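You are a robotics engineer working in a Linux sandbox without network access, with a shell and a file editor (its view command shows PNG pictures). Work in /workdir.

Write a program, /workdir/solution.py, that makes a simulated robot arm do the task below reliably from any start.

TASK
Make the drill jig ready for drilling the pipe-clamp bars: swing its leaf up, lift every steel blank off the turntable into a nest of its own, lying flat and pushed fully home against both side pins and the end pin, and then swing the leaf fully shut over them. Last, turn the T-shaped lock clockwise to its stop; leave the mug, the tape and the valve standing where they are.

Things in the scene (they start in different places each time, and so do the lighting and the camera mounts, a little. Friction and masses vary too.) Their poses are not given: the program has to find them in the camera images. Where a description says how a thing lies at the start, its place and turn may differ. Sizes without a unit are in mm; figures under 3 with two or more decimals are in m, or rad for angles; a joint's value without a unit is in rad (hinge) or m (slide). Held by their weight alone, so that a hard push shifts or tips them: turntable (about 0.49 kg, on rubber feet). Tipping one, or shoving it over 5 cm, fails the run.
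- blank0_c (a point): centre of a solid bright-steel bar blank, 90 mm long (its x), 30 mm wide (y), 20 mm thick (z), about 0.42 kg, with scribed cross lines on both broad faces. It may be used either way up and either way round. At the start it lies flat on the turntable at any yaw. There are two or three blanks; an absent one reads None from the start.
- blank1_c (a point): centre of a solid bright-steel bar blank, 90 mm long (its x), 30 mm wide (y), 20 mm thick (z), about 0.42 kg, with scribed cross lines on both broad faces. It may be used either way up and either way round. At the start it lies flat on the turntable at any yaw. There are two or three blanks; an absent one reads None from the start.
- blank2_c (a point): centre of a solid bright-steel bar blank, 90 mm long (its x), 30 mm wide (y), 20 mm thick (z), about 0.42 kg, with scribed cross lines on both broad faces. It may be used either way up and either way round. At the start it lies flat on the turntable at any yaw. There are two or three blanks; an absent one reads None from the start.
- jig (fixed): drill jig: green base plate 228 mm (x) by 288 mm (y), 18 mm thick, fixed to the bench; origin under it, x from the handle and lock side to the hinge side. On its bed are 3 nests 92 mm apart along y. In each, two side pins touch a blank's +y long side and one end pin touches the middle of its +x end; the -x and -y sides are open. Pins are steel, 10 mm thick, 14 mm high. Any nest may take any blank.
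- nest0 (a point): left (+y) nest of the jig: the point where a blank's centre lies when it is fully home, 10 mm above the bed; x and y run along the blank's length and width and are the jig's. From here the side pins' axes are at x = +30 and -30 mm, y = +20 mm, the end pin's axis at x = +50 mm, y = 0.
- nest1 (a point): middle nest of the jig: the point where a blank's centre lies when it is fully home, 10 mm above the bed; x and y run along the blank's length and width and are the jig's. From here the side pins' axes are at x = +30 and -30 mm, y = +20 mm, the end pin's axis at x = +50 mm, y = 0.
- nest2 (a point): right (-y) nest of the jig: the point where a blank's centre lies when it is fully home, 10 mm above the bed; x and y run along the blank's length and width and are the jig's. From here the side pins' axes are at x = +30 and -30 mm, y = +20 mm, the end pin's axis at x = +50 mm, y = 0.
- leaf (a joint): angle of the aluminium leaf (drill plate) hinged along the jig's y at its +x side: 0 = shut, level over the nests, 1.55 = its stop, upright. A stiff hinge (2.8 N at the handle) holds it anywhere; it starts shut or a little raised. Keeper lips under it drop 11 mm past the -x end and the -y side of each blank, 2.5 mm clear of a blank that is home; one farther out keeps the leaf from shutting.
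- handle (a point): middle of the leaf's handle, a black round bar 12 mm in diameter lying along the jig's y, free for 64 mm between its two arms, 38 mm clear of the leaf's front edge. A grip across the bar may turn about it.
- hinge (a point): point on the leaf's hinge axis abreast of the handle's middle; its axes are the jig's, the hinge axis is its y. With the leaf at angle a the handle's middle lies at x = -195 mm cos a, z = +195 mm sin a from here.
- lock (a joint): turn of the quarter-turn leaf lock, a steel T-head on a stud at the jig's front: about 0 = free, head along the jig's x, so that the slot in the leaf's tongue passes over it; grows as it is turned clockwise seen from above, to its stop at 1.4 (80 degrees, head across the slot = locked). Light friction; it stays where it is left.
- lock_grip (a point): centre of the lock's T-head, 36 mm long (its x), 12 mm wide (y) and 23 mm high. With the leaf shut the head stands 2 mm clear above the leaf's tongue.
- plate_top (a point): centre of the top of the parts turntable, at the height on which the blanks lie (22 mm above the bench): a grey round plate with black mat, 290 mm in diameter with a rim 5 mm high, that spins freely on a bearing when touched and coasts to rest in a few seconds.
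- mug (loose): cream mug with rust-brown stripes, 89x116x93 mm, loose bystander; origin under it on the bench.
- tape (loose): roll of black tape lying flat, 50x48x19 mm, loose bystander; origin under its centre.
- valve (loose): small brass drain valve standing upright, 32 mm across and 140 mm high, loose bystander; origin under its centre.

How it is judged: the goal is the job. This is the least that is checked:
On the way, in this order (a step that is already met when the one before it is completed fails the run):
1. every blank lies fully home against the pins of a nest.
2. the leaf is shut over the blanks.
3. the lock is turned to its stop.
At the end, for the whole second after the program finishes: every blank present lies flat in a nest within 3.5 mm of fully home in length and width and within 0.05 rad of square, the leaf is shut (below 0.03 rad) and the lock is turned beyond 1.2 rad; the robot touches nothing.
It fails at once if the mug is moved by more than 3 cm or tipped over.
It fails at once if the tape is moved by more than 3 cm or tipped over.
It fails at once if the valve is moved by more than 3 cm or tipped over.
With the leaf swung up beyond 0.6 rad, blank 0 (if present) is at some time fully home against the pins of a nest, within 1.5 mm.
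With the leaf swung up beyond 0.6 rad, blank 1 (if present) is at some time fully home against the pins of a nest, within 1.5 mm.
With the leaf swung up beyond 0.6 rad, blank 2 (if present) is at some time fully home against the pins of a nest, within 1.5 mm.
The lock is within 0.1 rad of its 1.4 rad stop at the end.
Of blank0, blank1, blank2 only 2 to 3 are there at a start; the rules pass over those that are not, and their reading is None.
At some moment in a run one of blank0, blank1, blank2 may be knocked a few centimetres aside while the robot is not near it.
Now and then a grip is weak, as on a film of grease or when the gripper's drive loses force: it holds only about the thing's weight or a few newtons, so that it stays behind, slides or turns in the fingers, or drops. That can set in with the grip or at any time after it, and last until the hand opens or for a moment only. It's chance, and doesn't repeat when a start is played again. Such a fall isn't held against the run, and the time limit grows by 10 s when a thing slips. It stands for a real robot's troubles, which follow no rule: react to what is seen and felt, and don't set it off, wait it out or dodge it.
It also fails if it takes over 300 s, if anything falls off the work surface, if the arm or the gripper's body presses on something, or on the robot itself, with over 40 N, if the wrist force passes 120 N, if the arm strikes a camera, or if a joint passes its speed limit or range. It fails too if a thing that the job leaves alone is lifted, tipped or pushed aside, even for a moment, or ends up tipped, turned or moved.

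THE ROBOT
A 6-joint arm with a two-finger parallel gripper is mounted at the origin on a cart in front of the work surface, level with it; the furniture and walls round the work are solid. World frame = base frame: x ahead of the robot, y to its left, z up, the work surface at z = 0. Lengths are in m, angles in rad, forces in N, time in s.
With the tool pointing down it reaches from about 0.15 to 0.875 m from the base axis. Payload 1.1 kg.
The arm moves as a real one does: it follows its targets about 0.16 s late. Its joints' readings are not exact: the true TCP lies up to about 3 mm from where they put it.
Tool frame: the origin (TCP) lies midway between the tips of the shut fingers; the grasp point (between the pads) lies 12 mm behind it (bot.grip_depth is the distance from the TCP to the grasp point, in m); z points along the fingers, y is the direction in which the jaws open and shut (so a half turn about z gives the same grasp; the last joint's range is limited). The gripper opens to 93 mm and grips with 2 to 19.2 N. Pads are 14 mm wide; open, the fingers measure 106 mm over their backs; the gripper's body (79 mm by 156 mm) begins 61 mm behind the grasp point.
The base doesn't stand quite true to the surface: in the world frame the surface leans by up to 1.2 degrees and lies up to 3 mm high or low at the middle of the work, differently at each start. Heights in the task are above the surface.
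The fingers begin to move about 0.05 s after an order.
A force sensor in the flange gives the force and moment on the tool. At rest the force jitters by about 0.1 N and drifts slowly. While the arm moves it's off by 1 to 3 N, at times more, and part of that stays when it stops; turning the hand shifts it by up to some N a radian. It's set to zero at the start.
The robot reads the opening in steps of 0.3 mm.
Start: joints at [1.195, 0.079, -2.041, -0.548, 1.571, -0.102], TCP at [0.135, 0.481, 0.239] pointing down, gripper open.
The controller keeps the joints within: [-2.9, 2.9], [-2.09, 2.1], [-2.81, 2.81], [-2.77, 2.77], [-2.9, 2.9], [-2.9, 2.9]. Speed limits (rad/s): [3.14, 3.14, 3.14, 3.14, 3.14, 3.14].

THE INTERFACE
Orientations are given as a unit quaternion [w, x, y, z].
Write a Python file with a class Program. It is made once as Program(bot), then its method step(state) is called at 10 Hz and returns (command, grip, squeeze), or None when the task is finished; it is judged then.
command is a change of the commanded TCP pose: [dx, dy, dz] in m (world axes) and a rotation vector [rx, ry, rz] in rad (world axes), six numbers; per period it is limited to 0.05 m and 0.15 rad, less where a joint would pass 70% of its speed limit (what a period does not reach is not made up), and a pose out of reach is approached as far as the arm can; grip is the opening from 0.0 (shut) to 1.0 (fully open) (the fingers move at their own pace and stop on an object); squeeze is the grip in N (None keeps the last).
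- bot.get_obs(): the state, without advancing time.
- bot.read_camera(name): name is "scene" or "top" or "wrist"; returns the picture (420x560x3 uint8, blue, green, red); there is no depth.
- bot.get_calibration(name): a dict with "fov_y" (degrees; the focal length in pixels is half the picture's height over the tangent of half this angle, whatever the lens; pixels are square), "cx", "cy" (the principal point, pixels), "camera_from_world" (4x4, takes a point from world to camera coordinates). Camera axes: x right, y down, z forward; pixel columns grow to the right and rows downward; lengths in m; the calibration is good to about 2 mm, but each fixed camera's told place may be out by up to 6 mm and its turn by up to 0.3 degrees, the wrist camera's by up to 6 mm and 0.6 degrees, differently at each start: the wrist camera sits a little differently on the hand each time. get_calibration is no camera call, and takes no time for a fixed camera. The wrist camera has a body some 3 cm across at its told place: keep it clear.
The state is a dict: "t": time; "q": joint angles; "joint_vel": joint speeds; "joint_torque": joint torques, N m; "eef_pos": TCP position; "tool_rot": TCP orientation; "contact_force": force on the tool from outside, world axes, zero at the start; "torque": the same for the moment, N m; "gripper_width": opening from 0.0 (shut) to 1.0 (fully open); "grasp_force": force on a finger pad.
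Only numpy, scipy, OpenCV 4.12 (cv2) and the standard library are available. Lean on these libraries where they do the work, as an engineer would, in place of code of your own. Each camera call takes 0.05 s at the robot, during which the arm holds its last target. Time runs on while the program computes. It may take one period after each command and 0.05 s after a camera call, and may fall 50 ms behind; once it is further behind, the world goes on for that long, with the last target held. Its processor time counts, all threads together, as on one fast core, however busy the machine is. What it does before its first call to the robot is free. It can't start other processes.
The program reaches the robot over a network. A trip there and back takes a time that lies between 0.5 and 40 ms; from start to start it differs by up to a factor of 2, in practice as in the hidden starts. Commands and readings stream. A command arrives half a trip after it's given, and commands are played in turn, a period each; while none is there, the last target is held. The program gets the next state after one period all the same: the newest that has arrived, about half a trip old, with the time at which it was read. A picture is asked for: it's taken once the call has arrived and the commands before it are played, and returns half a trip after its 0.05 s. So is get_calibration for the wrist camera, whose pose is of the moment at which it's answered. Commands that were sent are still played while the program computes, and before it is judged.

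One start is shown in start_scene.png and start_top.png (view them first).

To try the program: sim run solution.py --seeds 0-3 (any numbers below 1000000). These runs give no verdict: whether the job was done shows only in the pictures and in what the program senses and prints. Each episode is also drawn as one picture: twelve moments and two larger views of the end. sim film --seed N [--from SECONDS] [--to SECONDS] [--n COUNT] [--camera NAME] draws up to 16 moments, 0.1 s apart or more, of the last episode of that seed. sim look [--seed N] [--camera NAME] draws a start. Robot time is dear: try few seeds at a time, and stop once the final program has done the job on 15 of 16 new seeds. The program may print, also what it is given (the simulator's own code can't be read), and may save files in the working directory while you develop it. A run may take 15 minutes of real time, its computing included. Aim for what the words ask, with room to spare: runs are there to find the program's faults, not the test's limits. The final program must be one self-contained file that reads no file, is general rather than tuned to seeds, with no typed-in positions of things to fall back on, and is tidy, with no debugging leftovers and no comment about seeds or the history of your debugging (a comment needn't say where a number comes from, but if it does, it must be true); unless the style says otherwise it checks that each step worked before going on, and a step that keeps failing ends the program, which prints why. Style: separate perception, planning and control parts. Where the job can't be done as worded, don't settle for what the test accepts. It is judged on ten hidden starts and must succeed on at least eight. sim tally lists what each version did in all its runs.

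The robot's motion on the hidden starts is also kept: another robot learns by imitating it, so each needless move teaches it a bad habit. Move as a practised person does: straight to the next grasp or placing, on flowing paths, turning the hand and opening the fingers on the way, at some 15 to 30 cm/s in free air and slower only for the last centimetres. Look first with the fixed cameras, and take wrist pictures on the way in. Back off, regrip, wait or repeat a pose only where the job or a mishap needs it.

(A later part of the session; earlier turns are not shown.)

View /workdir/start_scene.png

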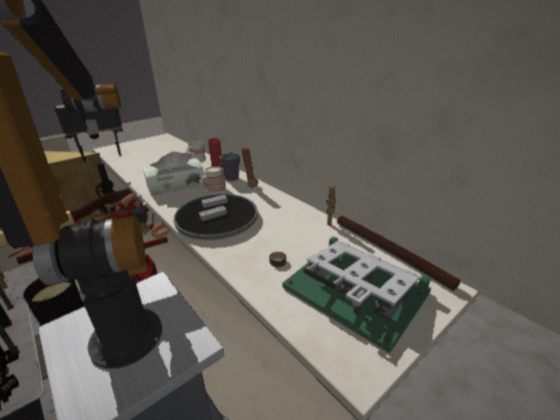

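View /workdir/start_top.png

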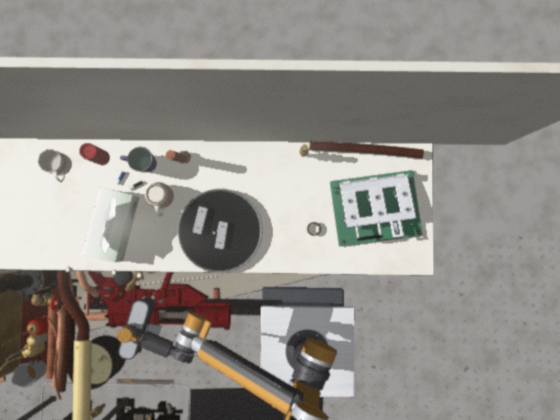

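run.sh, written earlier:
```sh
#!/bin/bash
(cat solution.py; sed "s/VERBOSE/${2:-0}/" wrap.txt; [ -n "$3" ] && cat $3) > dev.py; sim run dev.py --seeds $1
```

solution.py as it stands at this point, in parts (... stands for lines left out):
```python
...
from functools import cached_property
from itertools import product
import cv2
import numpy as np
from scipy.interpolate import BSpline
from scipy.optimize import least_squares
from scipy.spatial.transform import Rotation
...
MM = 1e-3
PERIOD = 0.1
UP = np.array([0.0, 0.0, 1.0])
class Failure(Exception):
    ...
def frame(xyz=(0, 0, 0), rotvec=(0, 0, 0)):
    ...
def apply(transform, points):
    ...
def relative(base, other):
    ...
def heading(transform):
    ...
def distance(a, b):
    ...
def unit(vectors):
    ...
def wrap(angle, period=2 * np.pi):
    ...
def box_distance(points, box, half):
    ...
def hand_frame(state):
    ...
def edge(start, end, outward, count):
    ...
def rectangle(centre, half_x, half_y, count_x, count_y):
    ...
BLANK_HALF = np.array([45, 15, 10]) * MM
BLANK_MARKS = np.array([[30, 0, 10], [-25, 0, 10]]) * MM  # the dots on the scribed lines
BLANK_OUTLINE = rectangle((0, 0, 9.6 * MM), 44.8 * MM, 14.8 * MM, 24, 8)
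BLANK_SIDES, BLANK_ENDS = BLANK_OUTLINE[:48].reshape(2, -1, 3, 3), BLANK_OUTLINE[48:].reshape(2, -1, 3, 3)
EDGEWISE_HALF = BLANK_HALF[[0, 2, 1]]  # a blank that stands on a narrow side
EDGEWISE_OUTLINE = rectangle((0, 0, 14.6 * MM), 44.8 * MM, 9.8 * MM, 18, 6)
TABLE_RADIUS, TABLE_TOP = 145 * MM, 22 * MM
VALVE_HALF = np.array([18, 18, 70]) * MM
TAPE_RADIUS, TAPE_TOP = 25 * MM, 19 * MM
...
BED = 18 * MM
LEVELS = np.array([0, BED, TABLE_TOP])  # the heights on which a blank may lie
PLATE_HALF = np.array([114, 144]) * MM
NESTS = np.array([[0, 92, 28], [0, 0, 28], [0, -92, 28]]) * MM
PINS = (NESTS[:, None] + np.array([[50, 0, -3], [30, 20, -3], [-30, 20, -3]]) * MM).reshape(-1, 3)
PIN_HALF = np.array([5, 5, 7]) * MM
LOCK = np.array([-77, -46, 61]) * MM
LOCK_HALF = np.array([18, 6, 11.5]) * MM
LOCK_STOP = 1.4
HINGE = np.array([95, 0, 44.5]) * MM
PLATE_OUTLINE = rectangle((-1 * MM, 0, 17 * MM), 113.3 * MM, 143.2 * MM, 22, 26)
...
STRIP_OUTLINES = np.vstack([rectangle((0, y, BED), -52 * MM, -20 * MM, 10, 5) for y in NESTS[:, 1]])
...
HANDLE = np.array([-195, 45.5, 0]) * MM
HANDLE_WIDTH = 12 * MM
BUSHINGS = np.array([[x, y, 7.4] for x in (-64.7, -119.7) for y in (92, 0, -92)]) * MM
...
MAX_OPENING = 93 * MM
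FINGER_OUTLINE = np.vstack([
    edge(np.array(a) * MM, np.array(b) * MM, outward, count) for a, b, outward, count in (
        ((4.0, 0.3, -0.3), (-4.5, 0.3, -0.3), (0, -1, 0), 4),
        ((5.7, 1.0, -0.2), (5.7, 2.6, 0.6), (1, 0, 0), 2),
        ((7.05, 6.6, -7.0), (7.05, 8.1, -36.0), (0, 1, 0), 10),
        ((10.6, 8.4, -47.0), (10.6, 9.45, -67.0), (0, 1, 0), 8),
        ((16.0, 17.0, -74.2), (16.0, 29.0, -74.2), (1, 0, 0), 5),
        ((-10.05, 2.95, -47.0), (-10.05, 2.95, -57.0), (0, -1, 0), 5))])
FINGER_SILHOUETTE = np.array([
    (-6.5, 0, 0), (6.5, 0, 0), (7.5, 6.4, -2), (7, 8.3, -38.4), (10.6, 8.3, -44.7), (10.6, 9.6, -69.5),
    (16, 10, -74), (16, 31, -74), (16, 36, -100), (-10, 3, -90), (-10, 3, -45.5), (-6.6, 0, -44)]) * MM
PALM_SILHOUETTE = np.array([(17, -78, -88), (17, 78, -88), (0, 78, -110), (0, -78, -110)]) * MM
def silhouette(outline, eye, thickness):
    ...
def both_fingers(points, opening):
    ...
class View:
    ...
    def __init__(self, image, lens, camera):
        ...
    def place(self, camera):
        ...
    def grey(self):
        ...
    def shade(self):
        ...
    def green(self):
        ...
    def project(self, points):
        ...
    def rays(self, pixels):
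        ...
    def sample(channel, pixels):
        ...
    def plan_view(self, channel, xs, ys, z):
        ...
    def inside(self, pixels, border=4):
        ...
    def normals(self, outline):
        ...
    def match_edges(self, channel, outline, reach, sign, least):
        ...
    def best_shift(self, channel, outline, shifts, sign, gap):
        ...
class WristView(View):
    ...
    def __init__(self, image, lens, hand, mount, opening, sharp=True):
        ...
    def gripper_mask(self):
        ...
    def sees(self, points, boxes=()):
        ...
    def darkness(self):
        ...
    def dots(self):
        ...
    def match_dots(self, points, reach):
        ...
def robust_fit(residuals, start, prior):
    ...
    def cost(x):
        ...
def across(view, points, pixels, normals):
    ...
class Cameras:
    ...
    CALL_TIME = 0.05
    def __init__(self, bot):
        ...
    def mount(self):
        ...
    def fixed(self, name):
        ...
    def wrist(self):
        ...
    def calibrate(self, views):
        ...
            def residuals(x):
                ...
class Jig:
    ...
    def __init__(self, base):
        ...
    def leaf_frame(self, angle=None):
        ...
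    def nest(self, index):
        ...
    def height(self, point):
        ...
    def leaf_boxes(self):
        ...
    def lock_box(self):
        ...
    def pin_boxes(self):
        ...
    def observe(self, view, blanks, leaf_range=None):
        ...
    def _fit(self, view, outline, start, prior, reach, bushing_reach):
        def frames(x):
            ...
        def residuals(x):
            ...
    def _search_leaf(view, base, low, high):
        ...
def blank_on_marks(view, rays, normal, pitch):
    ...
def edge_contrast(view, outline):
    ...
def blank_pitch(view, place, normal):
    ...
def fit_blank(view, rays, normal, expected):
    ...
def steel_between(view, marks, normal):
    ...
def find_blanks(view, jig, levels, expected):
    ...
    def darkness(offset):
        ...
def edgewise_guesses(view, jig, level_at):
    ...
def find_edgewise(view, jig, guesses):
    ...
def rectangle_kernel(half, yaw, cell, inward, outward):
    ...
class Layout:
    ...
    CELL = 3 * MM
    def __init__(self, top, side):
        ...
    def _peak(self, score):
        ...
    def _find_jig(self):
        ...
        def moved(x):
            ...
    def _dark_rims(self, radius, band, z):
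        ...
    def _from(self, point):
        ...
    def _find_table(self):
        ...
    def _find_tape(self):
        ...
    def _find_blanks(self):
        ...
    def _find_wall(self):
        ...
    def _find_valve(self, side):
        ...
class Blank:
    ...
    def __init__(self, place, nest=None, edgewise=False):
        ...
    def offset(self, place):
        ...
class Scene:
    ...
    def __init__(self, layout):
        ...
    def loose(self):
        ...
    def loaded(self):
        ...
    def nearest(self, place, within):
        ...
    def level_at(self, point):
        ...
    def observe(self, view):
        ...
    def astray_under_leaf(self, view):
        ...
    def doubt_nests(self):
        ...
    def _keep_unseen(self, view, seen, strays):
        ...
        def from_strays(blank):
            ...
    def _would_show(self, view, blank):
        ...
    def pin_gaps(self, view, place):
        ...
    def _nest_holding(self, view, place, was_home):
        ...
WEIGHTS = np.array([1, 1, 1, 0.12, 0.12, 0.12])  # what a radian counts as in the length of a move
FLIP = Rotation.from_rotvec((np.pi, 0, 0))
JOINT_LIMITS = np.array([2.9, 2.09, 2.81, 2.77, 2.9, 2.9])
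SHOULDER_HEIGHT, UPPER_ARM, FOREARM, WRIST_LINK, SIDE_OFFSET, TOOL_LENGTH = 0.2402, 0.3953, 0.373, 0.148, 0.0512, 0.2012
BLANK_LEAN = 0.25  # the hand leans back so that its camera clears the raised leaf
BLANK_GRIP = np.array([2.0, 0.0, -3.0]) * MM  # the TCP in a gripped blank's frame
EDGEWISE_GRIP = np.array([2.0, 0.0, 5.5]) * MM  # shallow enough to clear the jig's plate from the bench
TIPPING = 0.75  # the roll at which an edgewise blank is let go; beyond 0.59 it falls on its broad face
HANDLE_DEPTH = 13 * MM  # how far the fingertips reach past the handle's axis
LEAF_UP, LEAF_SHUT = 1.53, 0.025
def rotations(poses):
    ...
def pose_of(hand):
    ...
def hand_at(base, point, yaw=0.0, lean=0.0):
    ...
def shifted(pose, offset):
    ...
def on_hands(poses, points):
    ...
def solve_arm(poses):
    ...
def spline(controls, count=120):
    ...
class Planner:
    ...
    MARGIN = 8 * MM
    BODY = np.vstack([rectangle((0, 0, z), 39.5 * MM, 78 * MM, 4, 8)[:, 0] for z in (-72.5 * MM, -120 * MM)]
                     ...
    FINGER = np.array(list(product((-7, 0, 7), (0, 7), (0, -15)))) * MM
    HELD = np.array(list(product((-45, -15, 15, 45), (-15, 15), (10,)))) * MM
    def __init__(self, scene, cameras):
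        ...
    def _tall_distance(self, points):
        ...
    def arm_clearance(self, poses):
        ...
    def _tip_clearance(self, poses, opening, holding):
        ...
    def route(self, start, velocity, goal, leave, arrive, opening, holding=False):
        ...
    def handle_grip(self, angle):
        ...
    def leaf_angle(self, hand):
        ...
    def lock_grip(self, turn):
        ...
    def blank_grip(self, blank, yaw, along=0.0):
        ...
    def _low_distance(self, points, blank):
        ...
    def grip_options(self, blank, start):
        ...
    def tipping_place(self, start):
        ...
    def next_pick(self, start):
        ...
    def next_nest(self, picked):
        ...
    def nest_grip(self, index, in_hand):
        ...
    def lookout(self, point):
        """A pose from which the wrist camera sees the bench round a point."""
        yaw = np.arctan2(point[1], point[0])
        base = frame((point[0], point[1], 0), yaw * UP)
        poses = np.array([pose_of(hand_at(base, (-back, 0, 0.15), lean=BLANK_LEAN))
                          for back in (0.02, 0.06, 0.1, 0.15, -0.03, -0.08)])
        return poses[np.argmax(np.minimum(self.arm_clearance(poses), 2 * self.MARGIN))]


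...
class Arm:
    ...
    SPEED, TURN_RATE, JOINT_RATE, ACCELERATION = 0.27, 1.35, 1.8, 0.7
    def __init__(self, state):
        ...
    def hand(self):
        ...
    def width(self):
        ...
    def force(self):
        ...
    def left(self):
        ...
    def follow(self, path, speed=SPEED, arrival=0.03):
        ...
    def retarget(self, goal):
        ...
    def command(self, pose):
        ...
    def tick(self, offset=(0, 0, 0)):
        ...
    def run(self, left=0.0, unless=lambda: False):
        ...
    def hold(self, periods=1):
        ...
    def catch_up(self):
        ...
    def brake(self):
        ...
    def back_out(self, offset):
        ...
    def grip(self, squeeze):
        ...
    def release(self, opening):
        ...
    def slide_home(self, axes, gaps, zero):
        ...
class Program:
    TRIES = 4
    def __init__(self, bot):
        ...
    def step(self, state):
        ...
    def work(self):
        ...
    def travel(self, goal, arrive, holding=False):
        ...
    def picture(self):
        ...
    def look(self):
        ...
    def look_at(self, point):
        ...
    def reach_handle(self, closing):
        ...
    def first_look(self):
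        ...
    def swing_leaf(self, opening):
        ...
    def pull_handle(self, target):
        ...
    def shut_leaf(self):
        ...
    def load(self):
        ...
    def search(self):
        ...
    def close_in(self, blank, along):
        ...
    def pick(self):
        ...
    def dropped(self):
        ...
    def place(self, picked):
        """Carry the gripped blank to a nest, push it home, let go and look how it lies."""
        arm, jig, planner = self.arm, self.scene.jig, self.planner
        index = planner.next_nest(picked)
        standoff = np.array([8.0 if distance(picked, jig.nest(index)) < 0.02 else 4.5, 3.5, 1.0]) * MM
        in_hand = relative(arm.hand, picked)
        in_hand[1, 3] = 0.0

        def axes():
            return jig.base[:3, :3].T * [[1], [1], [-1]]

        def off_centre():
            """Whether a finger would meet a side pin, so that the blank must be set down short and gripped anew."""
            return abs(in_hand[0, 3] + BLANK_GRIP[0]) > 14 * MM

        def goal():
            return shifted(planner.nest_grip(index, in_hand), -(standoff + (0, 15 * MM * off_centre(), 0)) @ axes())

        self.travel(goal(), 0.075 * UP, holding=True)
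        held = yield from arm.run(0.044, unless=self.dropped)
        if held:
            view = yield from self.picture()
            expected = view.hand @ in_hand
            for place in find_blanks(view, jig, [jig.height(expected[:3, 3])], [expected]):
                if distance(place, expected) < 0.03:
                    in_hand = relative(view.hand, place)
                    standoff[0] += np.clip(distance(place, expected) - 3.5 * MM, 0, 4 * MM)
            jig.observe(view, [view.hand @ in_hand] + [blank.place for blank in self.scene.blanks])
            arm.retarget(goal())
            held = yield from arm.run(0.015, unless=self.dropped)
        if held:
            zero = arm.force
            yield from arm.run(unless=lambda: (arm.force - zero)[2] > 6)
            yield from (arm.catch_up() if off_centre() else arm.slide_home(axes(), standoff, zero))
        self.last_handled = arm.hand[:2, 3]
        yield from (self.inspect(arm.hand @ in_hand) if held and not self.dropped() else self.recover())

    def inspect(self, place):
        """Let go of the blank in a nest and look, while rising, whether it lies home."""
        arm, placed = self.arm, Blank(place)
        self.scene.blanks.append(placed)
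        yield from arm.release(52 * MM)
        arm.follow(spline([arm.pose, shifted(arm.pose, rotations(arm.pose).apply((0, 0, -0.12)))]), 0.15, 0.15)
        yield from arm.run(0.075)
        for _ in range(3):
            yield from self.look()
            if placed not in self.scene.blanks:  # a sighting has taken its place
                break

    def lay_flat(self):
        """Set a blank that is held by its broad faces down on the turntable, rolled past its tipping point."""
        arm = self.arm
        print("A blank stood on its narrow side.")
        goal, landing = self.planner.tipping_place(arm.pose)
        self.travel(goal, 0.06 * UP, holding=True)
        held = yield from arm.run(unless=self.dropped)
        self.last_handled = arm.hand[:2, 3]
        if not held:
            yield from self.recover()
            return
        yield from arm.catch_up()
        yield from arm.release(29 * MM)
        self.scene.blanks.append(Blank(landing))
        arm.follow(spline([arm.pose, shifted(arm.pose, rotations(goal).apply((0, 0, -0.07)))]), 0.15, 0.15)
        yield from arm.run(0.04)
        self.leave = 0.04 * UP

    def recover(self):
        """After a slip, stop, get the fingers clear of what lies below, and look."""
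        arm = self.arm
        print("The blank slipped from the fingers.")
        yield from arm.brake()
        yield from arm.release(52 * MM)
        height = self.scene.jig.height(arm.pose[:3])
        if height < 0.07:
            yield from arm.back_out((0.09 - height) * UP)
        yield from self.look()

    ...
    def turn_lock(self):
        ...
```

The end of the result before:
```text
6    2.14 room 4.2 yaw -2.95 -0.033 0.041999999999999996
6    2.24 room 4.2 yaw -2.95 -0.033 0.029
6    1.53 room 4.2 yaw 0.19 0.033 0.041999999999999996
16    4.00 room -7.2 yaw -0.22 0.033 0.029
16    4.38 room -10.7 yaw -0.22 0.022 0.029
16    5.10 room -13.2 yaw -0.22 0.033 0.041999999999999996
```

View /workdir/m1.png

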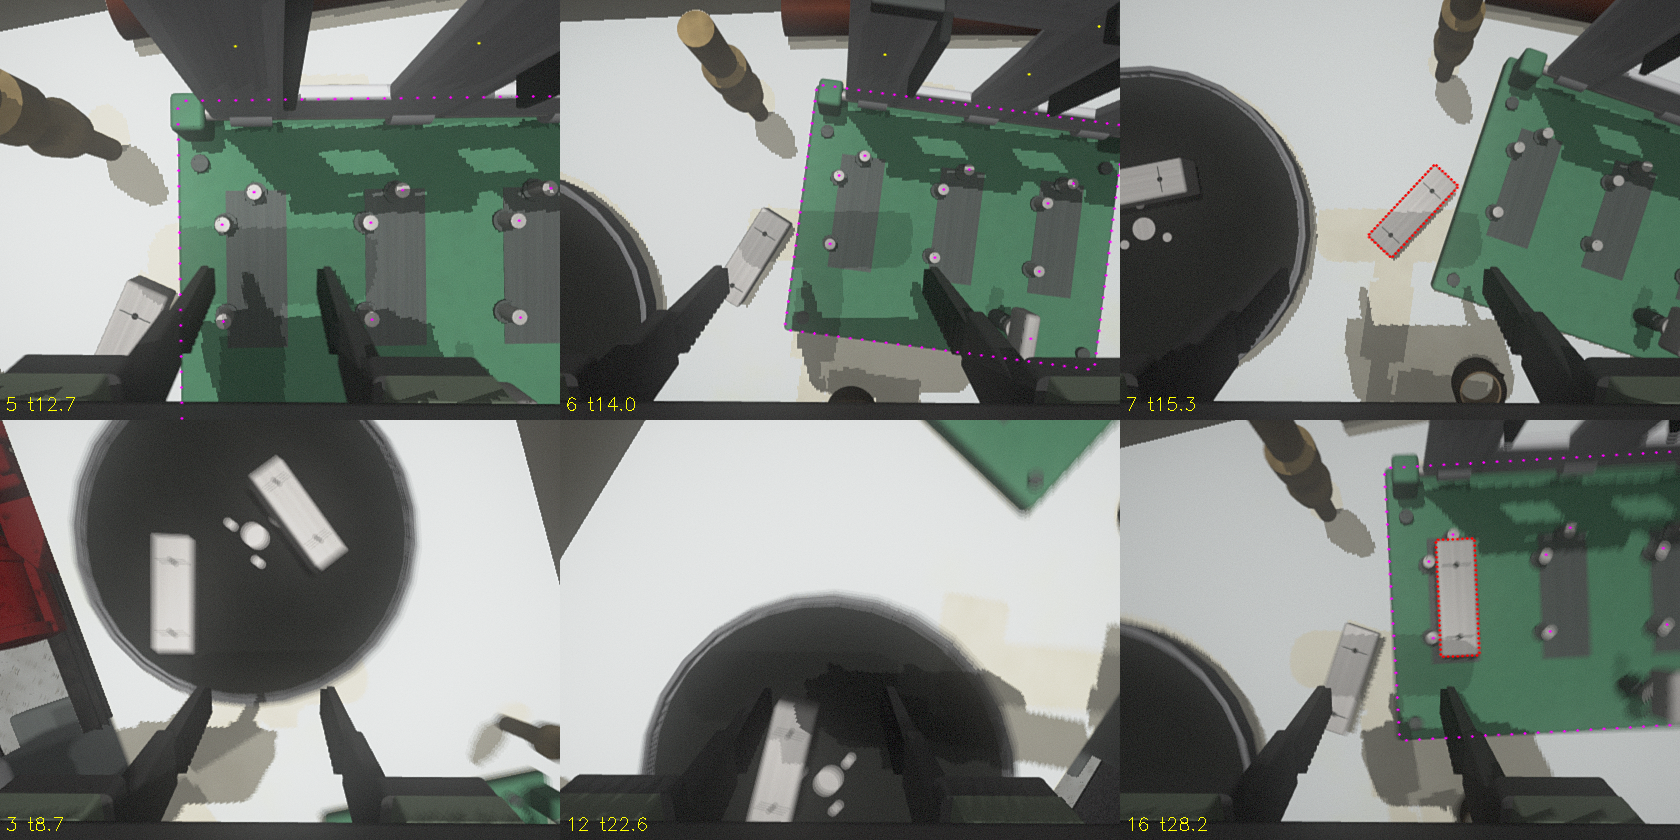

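```bash
cd /workdir && cat > e7.py <<'E'
exec(open('ed.py').read())
rep('''        self.last_handled = arm.hand[:2, 3]
        yield from (self.inspect''','''        yield from (self.inspect''')
rep('''        held = yield from arm.run(unless=self.dropped)
        self.last_handled = arm.hand[:2, 3]
        if not held:
''','''        if not (yield from arm.run(unless=self.dropped)):
''')
rep('''        print("The blank slipped from the fingers.")
''','''        print("The blank slipped from the fingers.")
        self.last_handled = arm.hand[:2, 3] - 0.3 * arm.velocity[:2]  # a slip is felt that late
''')
rep('''        self.scene.blanks.append(placed)
''','''        self.scene.blanks.append(placed)
        self.last_handled = place[:2, 3]
''')
rep('''        self.scene.blanks.append(Blank(landing))
''','''        self.scene.blanks.append(Blank(landing))
        self.last_handled = landing[:2, 3]
''')
rep("for back in (0.02, 0.06, 0.1, 0.15, -0.03, -0.08)","for back in (0.05, 0.1, 0.15, 0.0, -0.04, -0.08)")
save()
E
python3 e7.py; ./run.sh 200-205 0
```

```text
seed 200: ran (47.05 s, 0.47 s of it while the program computed)
  peaks (forces smoothed over 0.04 s; joint_speed as a share of its limit): {'wrist_N': 22.9, 'joint_speed': 0.44}
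  printed:
     10.2  pic 3 (-103 628 29.8 y0.38) known 3 / 3
     10.6  pic 4 (-104 626 27.7 y0.38) (6 577 28.9 y-1.21) known 3 / 3
     17.6  pic 6 n2[0.35 0.06 0.03] known 3 / 3
     19.9  pic 7 known 3 / 3
     20.4  pic 8 (-47 519 24.4 y-1.04) known 3 / 3
     26.4  pic 10 n0[0.32 0.   0.06] known 3 / 3
     28.3  pic 11 known 3 / 3
     28.7  pic 12 (7 576 23.7 y-1.20) known 3 / 3
     35.3  pic 14 n2[0.42 0.53 0.49] n0[ 0.54 -0.64 -0.43] n1[ 0.46 -0.08 -0.06] known 3 / 3
     36.1  pic 15 n0[ 0.69 -0.78 -0.13] n1[-0.21 -0.42  0.14] known 3 / 3
     37.0  pic 16 n0[ 0.01  0.09 -0.11] n1[-0.08 -0.16 -0.03] known 3 / 3
     45.7 turn_lock 3.5s None
    r4897735 cpu [0.03 0.05 0.06 0.7 ] mount [ 0.06  1.14 -1.8   2.49  4.23  8.02] leaf 0.009
seed 201: ran (52.92 s, 0.49 s of it while the program computed)
  peaks (forces smoothed over 0.04 s; joint_speed as a share of its limit): {'wrist_N': 22.84, 'joint_speed': 0.44}
  printed:
      9.4  pic 3 (45 531 28.8 y-0.50) (-54 427 28.3 y-1.95) (32 427 28.5 y-1.92) known 3 / 3
      9.9  pic 4 (44 531 27.5 y-0.50) (31 426 27.2 y-1.92) known 3 / 3
     15.6  pic 6 n2[ 0.12 -0.06 -0.06] known 3 / 3
     18.0  pic 7 (30 415 27.3 y-1.63) known 3 / 3
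     18.4  pic 8 (29 414 26.6 y-1.63) known 3 / 3
     18.9  pic 9 (29 414 26.9 y-1.64) known 2 / 3
     20.5  pic 10 known 2 / 3
     22.4  pic 11 (33 414 30.6 y-1.64) known 2 / 3
     24.2  pic 12 n2[0.02 0.24 0.15] known 2 / 3
     26.8  pic 13 (30 415 28.9 y-1.64) (-86 490 30.9 y-3.13) known 3 / 3
     26.8 search 7.9s None
     27.2  pic 14 (30 414 28.6 y-1.64) (-86 489 31.2 y-3.13) known 3 / 3
     27.8  pic 15 (29 413 28.6 y-1.63) (-86 488 30.3 y-3.13) known 3 / 3
     34.0  pic 17 n0[-0.02 -0.02 -0.03] known 3 / 3
     35.4  pic 18 (33 415 30.3 y-1.64) known 3 / 3
     35.8  pic 19 (32 414 29.5 y-1.64) known 3 / 3
     41.2  pic 21 n2[0.1  0.02 0.16] n0[ 0.06 -0.19 -0.23] n1[ 0.08 -0.06 -0.07] known 3 / 3
     42.0  pic 22 n0[ 0.04 -0.03  0.16] known 3 / 3
     42.7  pic 23 n1[-0.07  0.11  0.22] n0[-0.1   0.15  0.17] known 3 / 3
     51.6 turn_lock 3.5s None
    r4899658 cpu [0.05 0.05 0.05 0.75] mount [ 0.18 -0.54 -2.34  3.01 -2.73 -9.53] leaf 0.001
seed 202: ran (43.94 s, 0.52 s of it while the program computed)
  peaks (forces smoothed over 0.04 s; joint_speed as a share of its limit): {'wrist_N': 23.05, 'joint_speed': 0.58}
  printed:
      9.5  pic 3 (92 457 28.0 y-0.01) known 3 / 3
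     10.0  pic 4 (91 459 26.0 y-0.02) known 3 / 3
     16.1  pic 6 n2[-0.    0.01  0.05] known 3 / 3
     18.2  pic 7 known 3 / 3
     18.6  pic 8 (-23 461 28.6 y1.56) known 3 / 3
     24.1  pic 10 n0[0.02 0.06 0.14] known 3 / 3
     25.9  pic 11 (49 565 30.4 y1.24) known 3 / 3
     26.4  pic 12 (48 567 29.4 y1.25) known 3 / 3
     32.2  pic 14 n2[0.01 0.14 0.23] n1[0.06 0.13 0.01] n0[ 0.08 -0.21 -0.09] known 3 / 3
     33.0  pic 15 n1[0.06 0.22 0.15] n0[ 0.15 -0.21 -0.03] known 3 / 3
     33.8  pic 16 n1[-0.05  0.09  0.17] n0[-0.02  0.12  0.29] known 3 / 3
     42.6 turn_lock 3.5s None
    r4884735 cpu [0.03 0.04 0.05 0.71] mount [ 2.02 -4.51 -3.25  2.14 -2.88  0.  ] leaf 0.003
seed 203: ran (39.98 s, 0.52 s of it while the program computed)
  peaks (forces smoothed over 0.04 s; joint_speed as a share of its limit): {'wrist_N': 22.48, 'joint_speed': 0.58}
  printed:
      9.2  pic 3 (-65 344 30.5 y0.01) (30 379 30.5 y-1.39) known 2 / 2
      9.7  pic 4 (30 377 29.0 y-1.38) (-66 341 29.1 y0.01) known 2 / 2
     14.6  pic 6 n0[-0.04 -0.   -0.04] known 2 / 2
     15.9  pic 7 (32 378 29.1 y-1.39) known 2 / 2
     16.3  pic 8 (30 377 27.6 y-1.39) known 2 / 2
     21.8  pic 10 n1[ 0.14 -0.06 -0.06] known 2 / 2
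     22.3  pic 11 n1[-0.05 -0.03 -0.1 ] known 2 / 2
     22.8  pic 12 n1[-0.09 -0.09 -0.06] (-40 81 27.8 y-0.00) known 2 / 2
     23.3  pic 13 known 2 / 2
     23.8  pic 14 n1[-0.12 -0.11 -0.03] known 2 / 2
     24.4  pic 15 n1[0.03 0.03 0.07] (-40 81 28.3 y0.00) known 2 / 2
     28.3  pic 17 n1[-0.14 -0.13  0.03] n0[-0.12  0.01  0.05] known 2 / 2
     29.0  pic 18 n0[0.19 0.39 0.02] known 2 / 2
     29.9  pic 19 n0[ 0.02  0.01 -0.12] known 2 / 2
     38.7 turn_lock 3.5s None
    r4893767 cpu [0.04 0.04 0.06 0.7 ] mount [-2.3  -1.41 -5.96 -3.78  2.34 -0.75] leaf 0.006
seed 204: ran (44.72 s, 0.51 s of it while the program computed)
  peaks (forces smoothed over 0.04 s; joint_speed as a share of its limit): {'wrist_N': 22.8, 'joint_speed': 0.53}
  printed:
      8.5  pic 3 (-17 383 30.7 y-0.09) (35 302 29.3 y0.89) known 3 / 3
      8.9  pic 4 (-17 380 30.1 y-0.09) (35 300 29.1 y0.89) known 3 / 3
     14.3  pic 6 n2[-0.06  0.12  0.04] known 3 / 3
     16.0  pic 7 (-18 380 29.5 y-0.10) (-69 267 29.7 y2.48) known 3 / 3
     16.5  pic 8 (-19 380 26.4 y-0.09) known 3 / 3
     21.5  pic 10 n0[-0.03  0.    0.05] known 3 / 3
     22.3  pic 11 n0[ 0.05 -0.07 -0.04] known 3 / 3
     22.8  pic 12 (-70 269 31.6 y-0.66) known 3 / 3
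     27.7  pic 14 n0[ 0.09 -0.2  -0.2 ] n2[0.12 0.27 0.25] n1[0.12 0.09 0.08] known 3 / 3
     28.4  pic 15 n0[ 0.03 -0.13 -0.09] n1[-0.01  0.23  0.16] known 3 / 3
     29.3  pic 16 n0[ 0.14 -0.15  0.11] n1[-0.16  0.02  0.03] known 3 / 3
    The leaf is still 0.06 rad open.
     43.4 turn_lock 3.5s None
    r4952773 cpu [0.04 0.04 0.04 0.62] mount [ 0.54 -0.43 -2.36  5.18  0.88  6.37] leaf 0.003
seed 205: ran (45.21 s, 0.57 s of it while the program computed)
  peaks (forces smoothed over 0.04 s; joint_speed as a share of its limit): {'wrist_N': 22.1, 'joint_speed': 0.58}
  printed:
      8.9  pic 3 (-6 361 30.7 y1.79) known 3 / 3
      9.3  pic 4 (-8 358 28.2 y1.80) (-85 270 27.3 y2.84) known 3 / 3
     14.6  pic 6 n2[0.02 0.05 0.04] known 3 / 3
     16.3  pic 7 (-7 358 27.0 y1.79) known 3 / 3
     16.8  pic 8 (-113 373 25.5 y2.32) (-9 355 25.5 y1.79) known 3 / 3
     21.7  pic 10 n0[-0.02 -0.02 -0.01] known 3 / 3
     22.9  pic 11 known 3 / 3
     23.3  pic 12 (-6 356 26.9 y1.80) known 3 / 3
     28.6  pic 14 (1 -102 28.4 y-3.00) n0[ 0.05 -0.22 -0.2 ] n1[0.03 0.02 0.02] known 3 / 3
     29.1  pic 15 n1[-0.07  0.08  0.15] n0[ 0.02 -0.33 -0.16] (1 -103 28.5 y-2.99) known 3 / 3
     29.6  pic 16 n1[-0.14  0.15  0.06] (1 -102 27.7 y-3.00) known 3 / 3
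     33.5  pic 18 n1[-0.07  0.03  0.1 ] n2[-0.08  0.05  0.  ] known 3 / 3
     34.3  pic 19 n1[-0.   -0.12  0.08] n0[ 0.36 -0.39 -0.03] n2[-0.4   0.1   0.24] known 3 / 3
     35.1  pic 20 n0[-0.18  0.27  0.07] n1[0.06 0.14 0.01] known 3 / 3
     43.9 turn_lock 3.5s None
    r4972289 cpu [0.04 0.05 0.05 0.7 ] mount [ 2.42  3.61  3.52  3.97 -3.78 -3.07] leaf 0.002
seed 200 drawn, picture: /workdir/pics/film_40_200.png
seed 201 drawn, picture: /workdir/pics/film_40_201.png
seed 202 drawn, picture: /workdir/pics/film_40_202.png
seed 203 drawn, picture: /workdir/pics/film_40_203.png
seed 204 drawn, picture: /workdir/pics/film_40_204.png
seed 205 drawn, picture: /workdir/pics/film_40_205.png
6 run
```

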